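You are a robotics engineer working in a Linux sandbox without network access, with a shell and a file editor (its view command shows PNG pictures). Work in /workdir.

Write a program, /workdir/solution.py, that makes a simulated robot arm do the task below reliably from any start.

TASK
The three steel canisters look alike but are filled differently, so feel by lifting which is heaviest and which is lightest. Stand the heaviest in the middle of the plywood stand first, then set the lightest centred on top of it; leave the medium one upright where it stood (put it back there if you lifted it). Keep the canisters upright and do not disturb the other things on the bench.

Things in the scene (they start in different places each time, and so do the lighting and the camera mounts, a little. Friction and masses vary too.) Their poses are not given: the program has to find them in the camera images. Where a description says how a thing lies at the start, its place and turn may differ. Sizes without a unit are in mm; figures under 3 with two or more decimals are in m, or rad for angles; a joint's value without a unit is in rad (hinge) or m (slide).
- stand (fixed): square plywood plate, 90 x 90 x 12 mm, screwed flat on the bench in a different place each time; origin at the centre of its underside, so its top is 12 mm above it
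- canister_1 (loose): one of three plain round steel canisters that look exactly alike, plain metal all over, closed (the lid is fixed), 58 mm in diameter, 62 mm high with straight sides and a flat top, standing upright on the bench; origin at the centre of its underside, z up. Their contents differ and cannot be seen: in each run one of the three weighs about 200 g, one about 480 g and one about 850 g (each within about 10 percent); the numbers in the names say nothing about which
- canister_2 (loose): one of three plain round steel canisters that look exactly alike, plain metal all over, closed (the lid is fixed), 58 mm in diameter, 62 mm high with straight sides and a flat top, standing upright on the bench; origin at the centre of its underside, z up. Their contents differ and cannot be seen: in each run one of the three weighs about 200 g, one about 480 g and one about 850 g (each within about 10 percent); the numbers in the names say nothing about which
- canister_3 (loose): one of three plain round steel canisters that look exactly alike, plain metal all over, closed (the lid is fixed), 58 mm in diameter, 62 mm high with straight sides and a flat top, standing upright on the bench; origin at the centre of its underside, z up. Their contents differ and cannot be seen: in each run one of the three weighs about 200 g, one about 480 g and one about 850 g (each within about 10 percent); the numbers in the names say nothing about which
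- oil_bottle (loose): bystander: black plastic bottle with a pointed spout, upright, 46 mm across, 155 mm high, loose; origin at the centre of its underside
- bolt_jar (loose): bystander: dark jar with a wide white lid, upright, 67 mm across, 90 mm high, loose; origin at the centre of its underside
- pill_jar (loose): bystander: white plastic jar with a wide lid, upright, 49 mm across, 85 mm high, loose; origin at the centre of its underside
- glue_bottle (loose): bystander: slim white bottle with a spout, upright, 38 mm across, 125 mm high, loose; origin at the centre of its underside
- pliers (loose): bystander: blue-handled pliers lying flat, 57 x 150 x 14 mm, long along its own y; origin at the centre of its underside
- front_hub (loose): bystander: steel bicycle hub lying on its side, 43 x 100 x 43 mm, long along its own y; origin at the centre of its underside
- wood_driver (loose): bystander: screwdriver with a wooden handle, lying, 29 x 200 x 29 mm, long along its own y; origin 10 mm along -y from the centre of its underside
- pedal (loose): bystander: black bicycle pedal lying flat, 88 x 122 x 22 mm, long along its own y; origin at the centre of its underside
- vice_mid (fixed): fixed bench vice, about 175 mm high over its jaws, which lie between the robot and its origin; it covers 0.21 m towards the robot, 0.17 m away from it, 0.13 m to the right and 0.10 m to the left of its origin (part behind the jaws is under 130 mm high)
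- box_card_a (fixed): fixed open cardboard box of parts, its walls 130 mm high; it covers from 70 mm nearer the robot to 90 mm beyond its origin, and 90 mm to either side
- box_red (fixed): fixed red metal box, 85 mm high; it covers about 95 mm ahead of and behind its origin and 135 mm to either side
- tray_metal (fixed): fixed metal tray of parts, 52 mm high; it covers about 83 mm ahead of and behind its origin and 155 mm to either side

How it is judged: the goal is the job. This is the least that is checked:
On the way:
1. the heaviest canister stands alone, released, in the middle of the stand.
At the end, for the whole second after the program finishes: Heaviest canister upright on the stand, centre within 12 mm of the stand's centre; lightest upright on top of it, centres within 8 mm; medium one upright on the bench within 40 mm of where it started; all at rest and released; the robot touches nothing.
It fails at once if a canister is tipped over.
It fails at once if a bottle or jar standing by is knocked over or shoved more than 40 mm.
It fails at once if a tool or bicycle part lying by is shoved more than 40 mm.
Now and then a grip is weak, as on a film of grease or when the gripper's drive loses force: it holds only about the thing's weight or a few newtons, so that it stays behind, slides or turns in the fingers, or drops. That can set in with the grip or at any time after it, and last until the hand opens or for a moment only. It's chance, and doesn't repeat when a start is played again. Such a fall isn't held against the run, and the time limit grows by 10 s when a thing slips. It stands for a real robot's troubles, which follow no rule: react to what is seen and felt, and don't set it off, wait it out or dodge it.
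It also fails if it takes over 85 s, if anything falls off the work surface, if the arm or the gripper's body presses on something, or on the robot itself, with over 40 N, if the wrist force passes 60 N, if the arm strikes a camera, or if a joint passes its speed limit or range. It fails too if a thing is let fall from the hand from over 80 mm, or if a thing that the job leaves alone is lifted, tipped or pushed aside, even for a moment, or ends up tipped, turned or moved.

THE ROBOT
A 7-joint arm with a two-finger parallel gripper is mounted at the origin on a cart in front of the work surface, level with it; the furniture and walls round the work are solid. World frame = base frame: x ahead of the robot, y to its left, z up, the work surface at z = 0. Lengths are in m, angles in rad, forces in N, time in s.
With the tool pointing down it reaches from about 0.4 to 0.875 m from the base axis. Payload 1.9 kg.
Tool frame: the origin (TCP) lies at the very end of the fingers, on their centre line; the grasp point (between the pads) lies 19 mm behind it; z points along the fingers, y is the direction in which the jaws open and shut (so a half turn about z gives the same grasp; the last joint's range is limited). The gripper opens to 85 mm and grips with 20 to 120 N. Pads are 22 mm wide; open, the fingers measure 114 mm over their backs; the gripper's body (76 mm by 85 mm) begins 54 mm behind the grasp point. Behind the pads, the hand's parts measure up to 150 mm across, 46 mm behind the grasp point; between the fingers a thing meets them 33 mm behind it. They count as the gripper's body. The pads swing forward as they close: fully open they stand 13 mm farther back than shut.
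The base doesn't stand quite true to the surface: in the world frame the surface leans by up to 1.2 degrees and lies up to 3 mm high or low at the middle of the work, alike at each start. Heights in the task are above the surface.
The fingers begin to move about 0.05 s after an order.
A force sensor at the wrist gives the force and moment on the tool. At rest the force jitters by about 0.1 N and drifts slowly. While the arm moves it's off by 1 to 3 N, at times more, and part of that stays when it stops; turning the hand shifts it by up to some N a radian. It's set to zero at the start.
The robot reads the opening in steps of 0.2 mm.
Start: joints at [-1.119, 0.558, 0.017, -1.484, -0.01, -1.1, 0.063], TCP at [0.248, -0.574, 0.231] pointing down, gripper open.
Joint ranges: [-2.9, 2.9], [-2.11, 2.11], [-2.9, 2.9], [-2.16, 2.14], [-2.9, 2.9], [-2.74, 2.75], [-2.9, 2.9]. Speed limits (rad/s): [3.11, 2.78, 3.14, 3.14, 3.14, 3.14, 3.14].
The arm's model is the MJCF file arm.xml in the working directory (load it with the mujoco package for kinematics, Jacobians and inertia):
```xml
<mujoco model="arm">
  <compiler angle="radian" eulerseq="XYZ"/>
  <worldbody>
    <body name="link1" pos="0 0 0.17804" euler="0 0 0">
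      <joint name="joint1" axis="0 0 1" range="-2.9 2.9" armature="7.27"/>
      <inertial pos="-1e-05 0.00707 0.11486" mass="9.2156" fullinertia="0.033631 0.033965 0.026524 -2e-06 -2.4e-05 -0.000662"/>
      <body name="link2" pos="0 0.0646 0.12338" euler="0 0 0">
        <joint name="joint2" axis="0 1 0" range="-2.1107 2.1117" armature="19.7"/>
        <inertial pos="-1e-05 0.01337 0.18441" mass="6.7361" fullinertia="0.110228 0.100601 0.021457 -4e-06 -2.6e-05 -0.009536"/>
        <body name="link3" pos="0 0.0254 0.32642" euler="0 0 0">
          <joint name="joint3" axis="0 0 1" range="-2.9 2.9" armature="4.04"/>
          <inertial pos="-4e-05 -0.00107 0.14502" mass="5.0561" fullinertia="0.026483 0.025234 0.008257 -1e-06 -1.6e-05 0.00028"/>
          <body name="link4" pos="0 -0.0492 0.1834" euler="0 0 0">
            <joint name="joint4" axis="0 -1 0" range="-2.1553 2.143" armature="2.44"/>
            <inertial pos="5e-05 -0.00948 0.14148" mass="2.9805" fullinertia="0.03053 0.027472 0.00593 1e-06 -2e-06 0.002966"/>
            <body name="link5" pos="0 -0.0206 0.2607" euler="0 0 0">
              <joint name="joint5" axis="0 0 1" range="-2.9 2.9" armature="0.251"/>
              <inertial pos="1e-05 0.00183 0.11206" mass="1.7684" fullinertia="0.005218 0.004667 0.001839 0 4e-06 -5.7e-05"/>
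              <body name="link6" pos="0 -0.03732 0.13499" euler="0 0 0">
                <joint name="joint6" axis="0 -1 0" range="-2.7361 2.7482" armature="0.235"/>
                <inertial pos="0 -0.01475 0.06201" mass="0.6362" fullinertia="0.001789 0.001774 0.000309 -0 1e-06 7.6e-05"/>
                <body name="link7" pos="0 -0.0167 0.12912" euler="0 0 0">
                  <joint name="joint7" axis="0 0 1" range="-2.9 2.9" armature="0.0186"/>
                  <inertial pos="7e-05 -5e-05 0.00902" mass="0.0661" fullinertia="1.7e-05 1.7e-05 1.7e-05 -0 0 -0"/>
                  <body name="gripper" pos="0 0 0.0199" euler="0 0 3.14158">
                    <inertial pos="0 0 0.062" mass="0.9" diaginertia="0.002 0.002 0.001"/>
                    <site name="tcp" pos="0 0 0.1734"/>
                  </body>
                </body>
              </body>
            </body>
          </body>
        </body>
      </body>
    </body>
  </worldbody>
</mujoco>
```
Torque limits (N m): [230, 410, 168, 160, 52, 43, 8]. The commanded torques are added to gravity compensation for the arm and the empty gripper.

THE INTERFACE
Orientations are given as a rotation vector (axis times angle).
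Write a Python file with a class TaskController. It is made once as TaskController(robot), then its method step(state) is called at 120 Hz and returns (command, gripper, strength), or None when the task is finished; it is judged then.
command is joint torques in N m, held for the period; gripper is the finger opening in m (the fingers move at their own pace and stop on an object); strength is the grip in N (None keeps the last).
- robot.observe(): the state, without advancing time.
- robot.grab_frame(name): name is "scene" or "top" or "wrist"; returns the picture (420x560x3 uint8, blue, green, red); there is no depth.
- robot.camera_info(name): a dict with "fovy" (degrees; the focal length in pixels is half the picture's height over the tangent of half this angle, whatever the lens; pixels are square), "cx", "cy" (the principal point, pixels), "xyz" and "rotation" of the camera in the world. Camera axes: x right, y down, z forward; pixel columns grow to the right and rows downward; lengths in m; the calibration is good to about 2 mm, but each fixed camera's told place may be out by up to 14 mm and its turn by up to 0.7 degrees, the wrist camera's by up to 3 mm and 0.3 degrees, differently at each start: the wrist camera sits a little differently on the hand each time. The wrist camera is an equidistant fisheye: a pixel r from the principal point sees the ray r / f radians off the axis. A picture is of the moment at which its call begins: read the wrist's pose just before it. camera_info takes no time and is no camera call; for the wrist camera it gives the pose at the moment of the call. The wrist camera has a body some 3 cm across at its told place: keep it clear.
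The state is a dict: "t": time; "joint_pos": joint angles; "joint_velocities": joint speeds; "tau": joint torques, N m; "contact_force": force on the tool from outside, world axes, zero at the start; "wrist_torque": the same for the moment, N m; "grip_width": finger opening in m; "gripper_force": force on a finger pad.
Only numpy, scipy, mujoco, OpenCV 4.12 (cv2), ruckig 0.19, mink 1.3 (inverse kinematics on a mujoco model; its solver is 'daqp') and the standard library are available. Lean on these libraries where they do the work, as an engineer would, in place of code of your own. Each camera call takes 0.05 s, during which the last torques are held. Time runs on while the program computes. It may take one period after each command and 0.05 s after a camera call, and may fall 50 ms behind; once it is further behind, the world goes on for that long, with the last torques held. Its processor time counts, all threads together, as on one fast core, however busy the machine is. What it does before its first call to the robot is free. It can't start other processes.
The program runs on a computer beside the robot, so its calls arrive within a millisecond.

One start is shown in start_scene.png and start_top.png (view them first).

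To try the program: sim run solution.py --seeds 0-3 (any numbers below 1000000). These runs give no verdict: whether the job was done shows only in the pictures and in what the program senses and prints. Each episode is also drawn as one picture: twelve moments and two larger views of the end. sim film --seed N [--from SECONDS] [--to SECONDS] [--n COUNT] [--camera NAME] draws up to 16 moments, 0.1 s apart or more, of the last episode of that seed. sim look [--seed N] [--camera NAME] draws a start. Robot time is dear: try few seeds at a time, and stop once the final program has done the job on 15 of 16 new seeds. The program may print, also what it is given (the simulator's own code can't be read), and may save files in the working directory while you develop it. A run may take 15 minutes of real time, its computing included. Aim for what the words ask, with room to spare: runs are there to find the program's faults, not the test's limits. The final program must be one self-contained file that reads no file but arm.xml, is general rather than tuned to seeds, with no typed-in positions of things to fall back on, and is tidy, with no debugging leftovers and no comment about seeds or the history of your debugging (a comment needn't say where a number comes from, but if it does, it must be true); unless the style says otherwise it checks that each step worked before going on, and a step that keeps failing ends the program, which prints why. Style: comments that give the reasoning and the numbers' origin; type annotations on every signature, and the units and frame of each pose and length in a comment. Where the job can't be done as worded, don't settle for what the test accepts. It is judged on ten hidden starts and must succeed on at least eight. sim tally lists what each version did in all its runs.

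```bash
cd /workdir; ls -la; cat arm.xml | head -5; sim --help; nproc
```

View /workdir/start_scene.png

View /workdir/start_top.png

```text
total 728
drwxr-xr-x  3 agent agent   4096 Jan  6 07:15 .
drwxr-xr-x 23 root  root    4096 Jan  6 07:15 ..
-rw-r--r--  1 agent agent   2421 Jan  1  1970 arm.xml
drwxr-xr-x  2 agent agent   4096 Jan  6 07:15 pics
-rw-r--r--  1 agent agent 361880 Jan  1  1970 start_scene.png
-rw-r--r--  1 agent agent 361559 Jan  1  1970 start_top.png
<mujoco model="arm">
  <compiler angle="radian" eulerseq="XYZ"/>
  <worldbody>
    <body name="link1" pos="0 0 0.17804" euler="0 0 0">
      <joint name="joint1" axis="0 0 1" range="-2.9 2.9" armature="7.27"/>
usage: sim [-h] {run,look,film,tally} ...

positional arguments:
  {run,look,film,tally}

options:
  -h, --help            show this help message and exit
4
```

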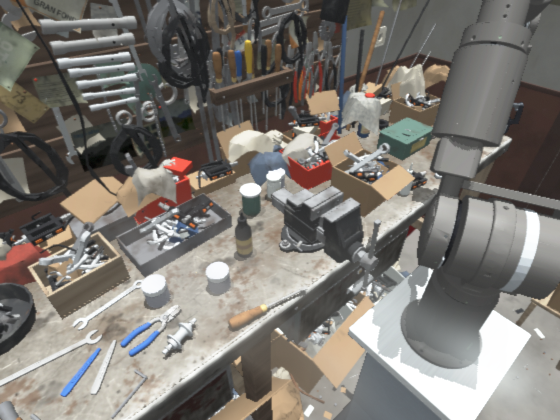

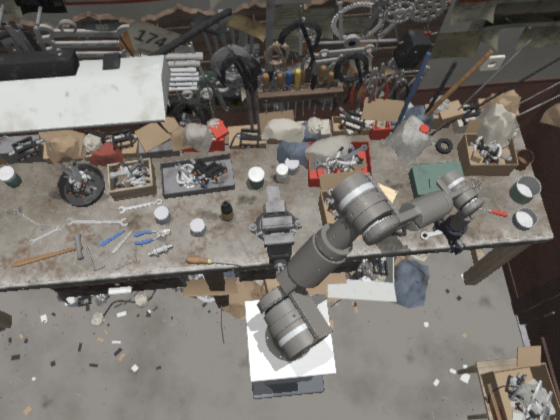

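```bash
cd /workdir; sim run --help; sim look --help; sim film --help; ls pics; sim tally; python3 -c "import mujoco, cv2, scipy, sys; print(mujoco.__version__, cv2.__version__, scipy.__version__, sys.version)"
```

```bash
cd /workdir; for s in 0 1 2 3; do sim look --seed $s --camera top; done; sim look --seed 0; ls pics
```

```text
usage: sim run [-h] [--seeds SEEDS] [--film] program

positional arguments:
  program

options:
  -h, --help     show this help message and exit
  --seeds SEEDS
  --film
usage: sim look [-h] [--seed SEED] [--camera CAMERA]

options:
  -h, --help       show this help message and exit
  --seed SEED
  --camera CAMERA
usage: sim film [-h] [--seed SEED] [--from START] [--to STOP] [--n N]
                [--camera CAMERA]

options:
  -h, --help       show this help message and exit
  --seed SEED
  --from START
  --to STOP
  --n N
  --camera CAMERA
no runs yet
3.10.0 4.12.0 1.16.1 3.13.15 (main, Aug  5 2026, 12:25:43) [GCC 15.3.0]
```

```text
picture: /workdir/pics/look_1.png
picture: /workdir/pics/look_2.png
picture: /workdir/pics/look_3.png
picture: /workdir/pics/look_4.png
picture: /workdir/pics/look_5.png
look_1.png
look_2.png
look_3.png
look_4.png
look_5.png
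```

```bash
cd /workdir; python3 -c "
import cv2,numpy as np
ims=[cv2.imread(f'pics/look_{i}.png') for i in range(1,6)]
print([i.shape for i in ims])
c=[cv2.resize(i[120:300,100:540],None,fx=2.2,fy=2.2,interpolation=cv2.INTER_CUBIC) for i in ims[:4]]
cv2.imwrite('m.png',np.vstack([np.hstack(c[:2]),np.hstack(c[2:])]))
"
```

View /workdir/m.png

View /workdir/pics/look_5.png

```text
[(420, 560, 3), (420, 560, 3), (420, 560, 3), (420, 560, 3), (420, 560, 3)]
```

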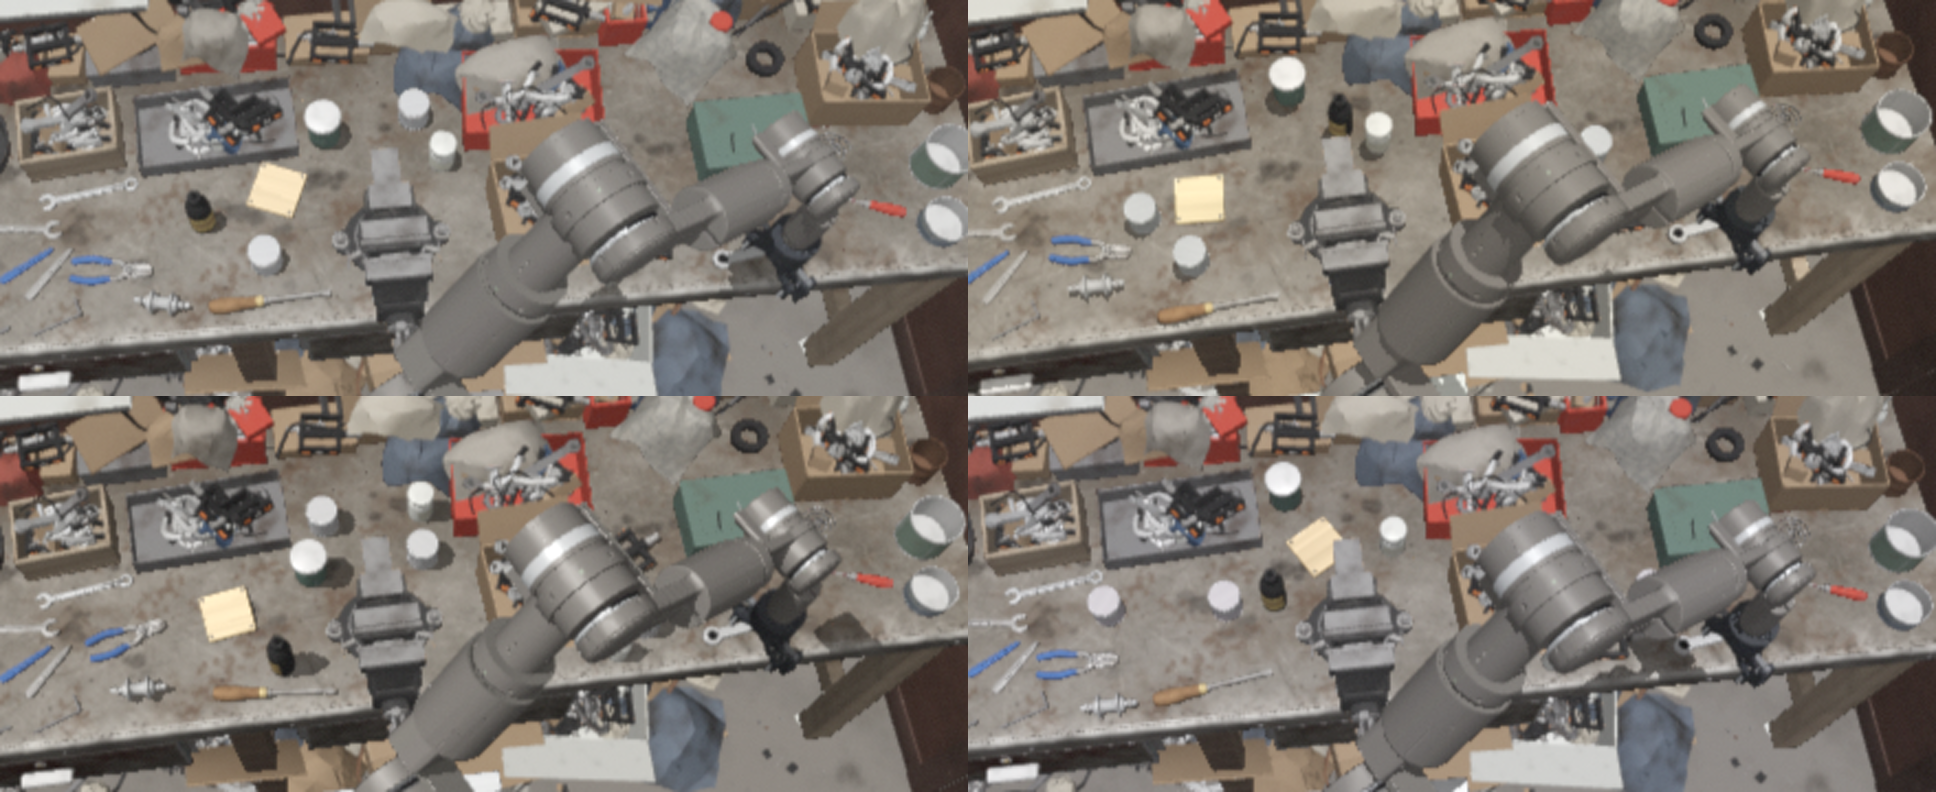

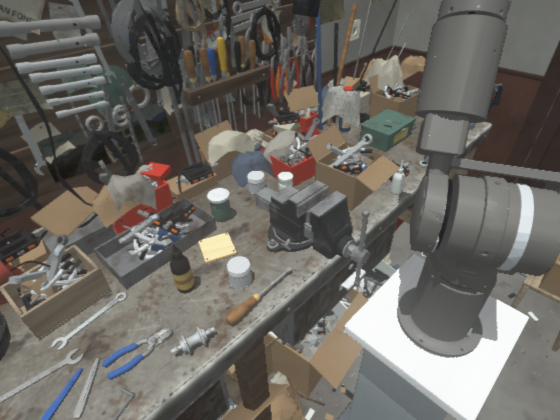

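```bash
cd /workdir; sim look --seed 0 --camera wrist; for s in 4 5 6 7 8 9 10 11; do sim look --seed $s --camera top; done;python3 -c "
import cv2,numpy as np
ims=[cv2.imread(f'pics/look_{i}.png') for i in range(7,15)]
c=[cv2.resize(i[130:290,110:500],None,fx=2.2,fy=2.2,interpolation=cv2.INTER_CUBIC) for i in ims]
cv2.imwrite('m.png',np.vstack([np.hstack(c[i:i+2]) for i in range(0,8,2)]))
"
```

View /workdir/pics/look_6.png

View /workdir/m.png

```text
picture: /workdir/pics/look_6.png
picture: /workdir/pics/look_7.png
picture: /workdir/pics/look_8.png
picture: /workdir/pics/look_9.png
picture: /workdir/pics/look_10.png
picture: /workdir/pics/look_11.png
picture: /workdir/pics/look_12.png
picture: /workdir/pics/look_13.png
picture: /workdir/pics/look_14.png
```

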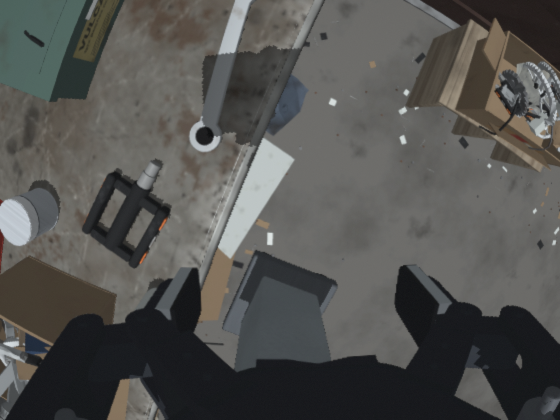

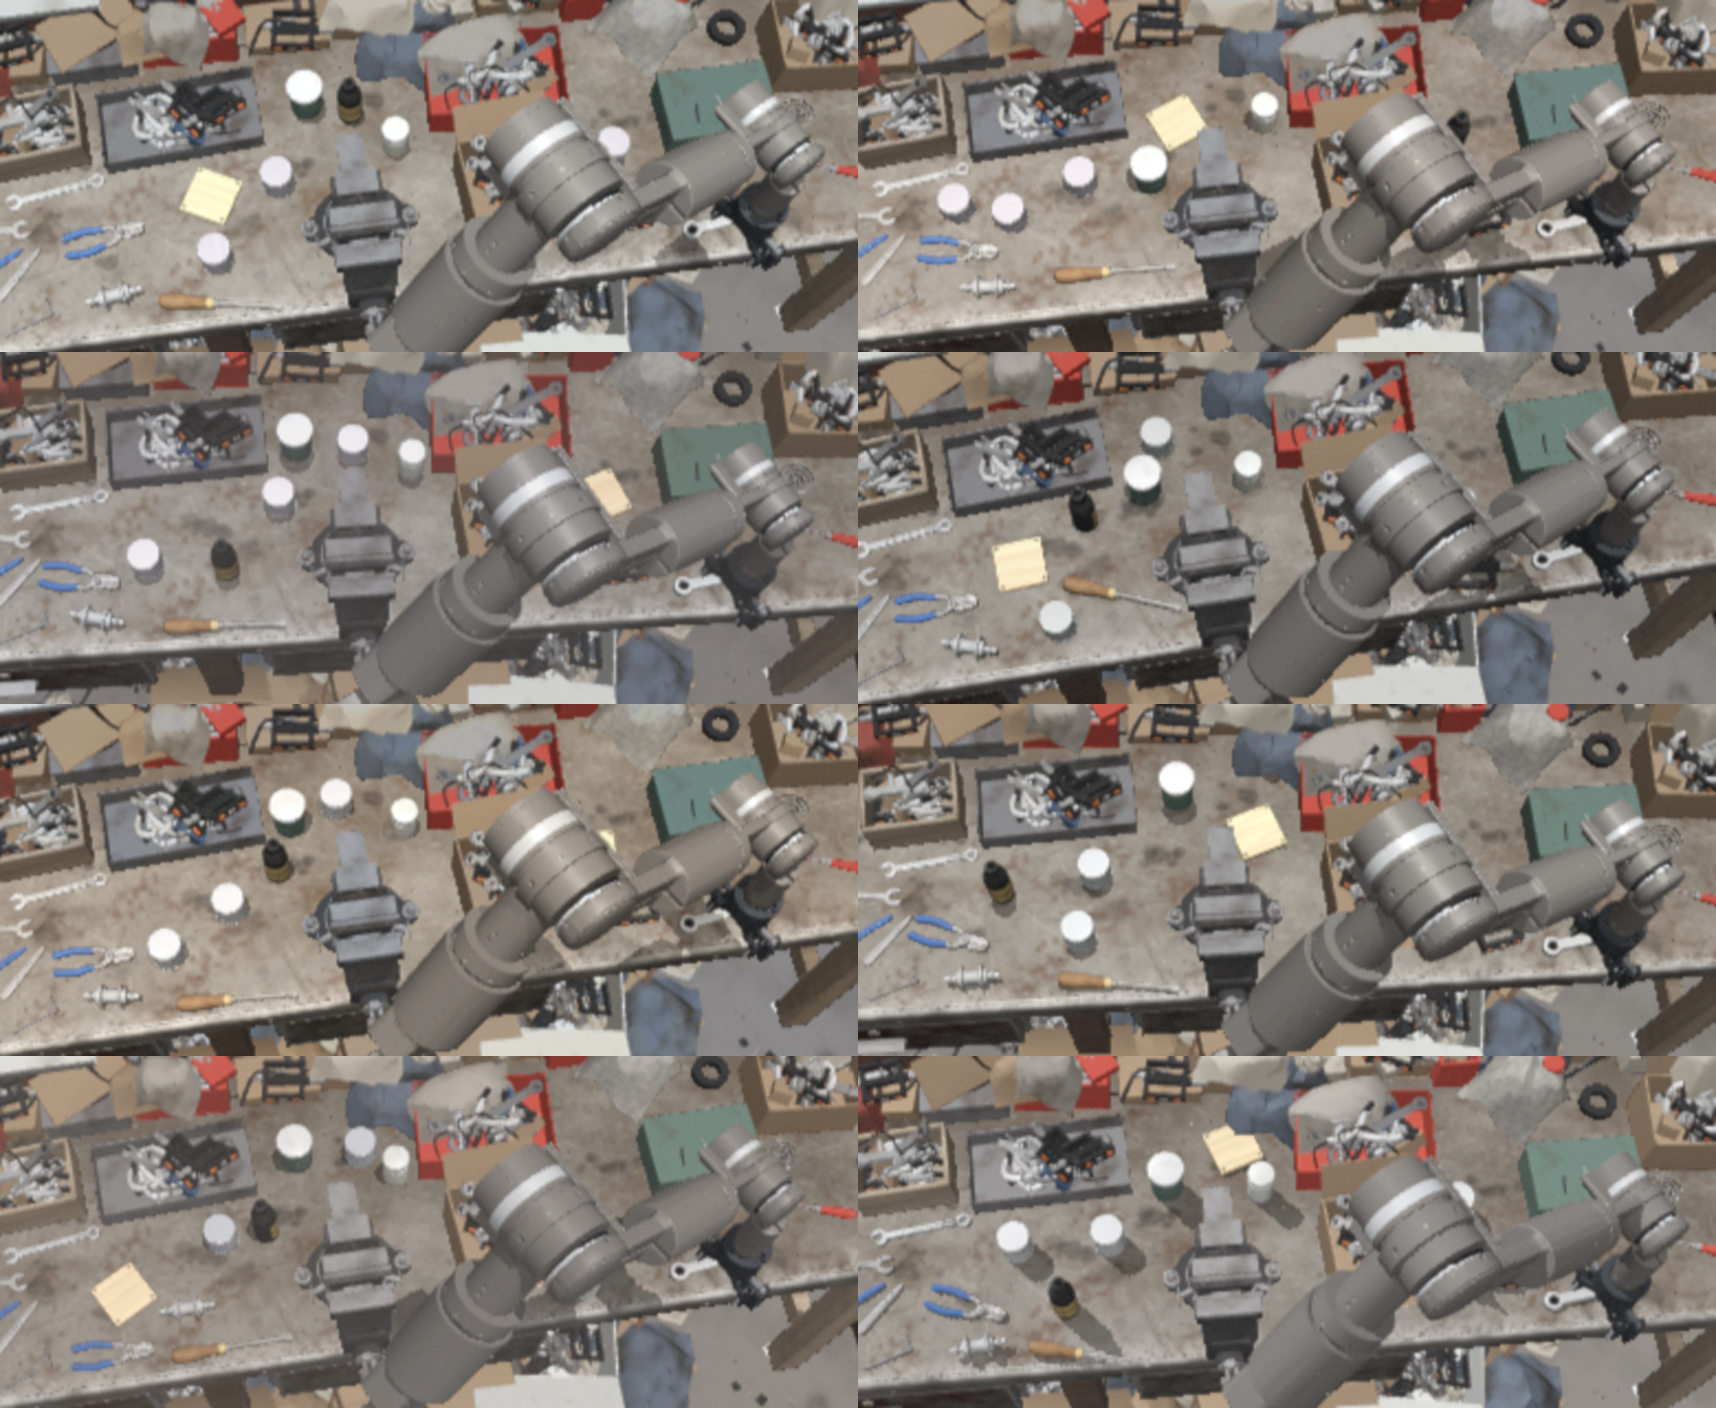

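```bash
mkdir -p /workdir/dev /workdir/data; cd /workdir; cat > dev/explore.py <<'EOF'
import numpy as np, mujoco, cv2, pickle, time, os
from scipy.spatial.transform import Rotation as Rot
DT=1/120
class Arm:
    def __init__(s):
        s.m=mujoco.MjModel.from_xml_path('arm.xml'); s.m.opt.gravity[:]=0; s.d=mujoco.MjData(s.m)
    def fk(s,q):
        s.d.qpos[:]=q; mujoco.mj_kinematics(s.m,s.d); mujoco.mj_comPos(s.m,s.d)
        return s.d.site_xpos[0].copy(), s.d.site_xmat[0].reshape(3,3).copy()
    def jac(s):
        J=np.zeros((6,7)); mujoco.mj_jacSite(s.m,s.d,J[:3],J[3:],0); return J
    def ik(s,p,R,q):
        q=q.copy()
        for i in range(60):
            p0,R0=s.fk(q); e=np.r_[p-p0,Rot.from_matrix(R@R0.T).as_rotvec()]
            J=np.vstack([s.jac(),np.eye(7)[2]]); e=np.r_[e,-q[2]]
            dq=np.linalg.solve(J.T@J+1e-6*np.eye(7),J.T@e); q+=dq*min(1,0.3/np.abs(dq).max())
            if np.abs(e).max()<1e-6: break
        return q
def down(yaw):
    c,s=np.cos(yaw),np.sin(yaw)
    return np.array([[c,s,0],[s,-c,0],[0,0,-1.]])
class TaskController:
    def __init__(s,robot):
        s.r=robot; s.a=Arm(); s.st=robot.observe(); s.q=np.array(s.st['joint_pos']); s.qd=np.zeros(7); s.qdd=np.zeros(7)
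        s.I=np.zeros(7); s.g=s.run(); s.log=[]; s.frames=[]; s.w=0.085
    def snap(s,name):
        st=s.r.observe(); ci=s.r.camera_info(name); im=s.r.grab_frame(name)
        s.frames.append(dict(name=name,ci=ci,im=im,q=np.array(st['joint_pos']),t=st['t']))
    def move(s,q1,T):
        q0=s.q.copy(); t0=s.st['t']
        while True:
            u=min(1,(s.st['t']-t0)/T)
            s.q=q0+(q1-q0)*(10*u**3-15*u**4+6*u**5); s.qd=(q1-q0)*(30*u**2-60*u**3+30*u**4)/T; s.qdd=(q1-q0)*(60*u-180*u**2+120*u**3)/T**2
            yield
            if u>=1: break
    def wait(s,T):
        t0=s.st['t']
        while s.st['t']<t0+T: yield
    def run(s):
        p,R=s.a.fk(s.q); print(p,R); print(s.st)
        for n in ('top','scene','wrist'):
            print(n,s.r.camera_info(n)); s.snap(n); yield
        ci=s.r.camera_info('wrist'); print('cam in tool',R.T@(np.array(ci['xyz'])-p), R.T@Rot.from_rotvec(ci['rotation']).as_matrix())
        yaw0=np.arctan2(R[1,0],R[0,0])-np.arctan2(p[1],p[0]); print('yaw0',yaw0)
        yaw0=np.round(yaw0/np.pi)*np.pi
        for az,r,z in [(-0.95,.58,.30),(-0.65,.58,.30),(-0.33,.58,.30),(0,.62,.30),(.3,.58,.30),(.6,.55,.30),(.9,.55,.30)]:
            q=s.a.ik(np.array([r*np.cos(az),r*np.sin(az),z]),down(az+yaw0),s.q)
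            yield from s.move(q,0.9); yield from s.wait(0.2); s.snap('wrist'); yield
        s.snap('top'); yield; s.snap('scene'); yield
        n=len(os.listdir('data'))
        pickle.dump(dict(frames=s.frames,log=s.log),open(f'data/e{n:03d}_{int(time.time()*10)%100000}.pkl','wb'))
    def step(s,st):
        s.st=st
        try: next(s.g)
        except StopIteration: return None
        st=s.r.observe()
        q=np.array(st['joint_pos']); v=np.array(st['joint_velocities'])
        m,d=s.a.m,s.a.d
        e=s.q-q; s.I+=e*DT
        d.qpos[:]=q; d.qvel[:]=v; d.qacc[:]=s.qdd+625*e+45*(s.qd-v)+3000*s.I
        mujoco.mj_inverse(m,d); tau=d.qfrc_inverse.copy()
        s.log.append(np.r_[st['t'],q,v,s.q,s.qd,s.qdd,tau,st['tau'],st['contact_force'],st['wrist_torque'],st['grip_width'],st['gripper_force']])
        return tau,s.w,None
EOF
sim run dev/explore.py --seeds 0; ls data pics
```

```text
seed 0: ran (9.82 s)
  peaks (forces smoothed over 0.04 s; joint_speed as a share of its limit): {'wrist_N': 1.5, 'joint_speed': 0.22}
  printed:
    [ 0.24836523 -0.57317354  0.23040168] [[ 3.97498098e-01 -9.17602789e-01 -6.19573849e-04]
     [-9.17601544e-01 -3.97498580e-01  1.51174750e-03]
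     [-1.63346344e-03 -3.23948345e-05 -9.99998665e-01]]
    {'t': 0.0, 'joint_pos': array([-1.11881435,  0.55888559,  0.01739722, -1.48482065, -0.01021009,
           -1.09960444,  0.0626059 ]), 'joint_velocities': array([-2.81634926e-03, -1.16721803e-03, -2.32138690e-03, -9.15504272e-05,
            1.32309637e-03,  4.31453039e-03,  4.27393855e-04]), 'tau': array([ 1.67240063e-01, -5.11870567e+01, -2.42813058e+00,  1.48421994e+01,
           -7.14926177e-01, -2.91590374e-02,  6.65150485e-02]), 'contact_force': array([0., 0., 0.]), 'wrist_torque': array([-0.00258834, -0.00167424, -0.00389328]), 'gripper_force': 0.0, 'grip_width': 0.08547}
    top {'fovy': 42.76741567443596, 'cx': 274.46119487825723, 'cy': 202.79876415974223, 'xyz': array([-0.29777421,  0.12432216,  2.05475228]), 'rotation': array([-1.91054522,  2.11594562, -0.44321245])}
    scene {'fovy': 61.053347463849775, 'cx': 283.28180514842046, 'cy': 208.57671686128188, 'xyz': array([-0.09690037,  0.5833125 ,  0.732671  ]), 'rotation': array([-0.96079622,  2.3841031 , -1.11879509])}
    wrist {'fovy': 63.25919144179053, 'cx': 275.792723258245, 'cy': 213.39201330392245, 'xyz': array([ 0.28101466, -0.62964487,  0.37176946]), 'rotation': array([ 0.62024673, -3.00003286, -0.39549809])}
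    cam in tool [ 0.06456566 -0.007517   -0.14147324] [[-1.07024868e-03 -9.66269012e-01 -2.57532620e-01]
     [ 9.99999407e-01 -9.81807453e-04 -4.72009810e-04]
     [ 2.03241007e-04 -2.57532973e-01  9.66269490e-01]]
    yaw0 -0.00010394215128450845
seed 0 drawn, picture: /workdir/pics/film_1_0.png
1 run
data:
e000_99033.pkl

pics:
film_1_0.png
look_1.png
look_10.png
look_11.png
look_12.png
look_13.png
look_14.png
look_2.png
look_3.png
look_4.png
look_5.png
look_6.png
look_7.png
look_8.png
look_9.png
```

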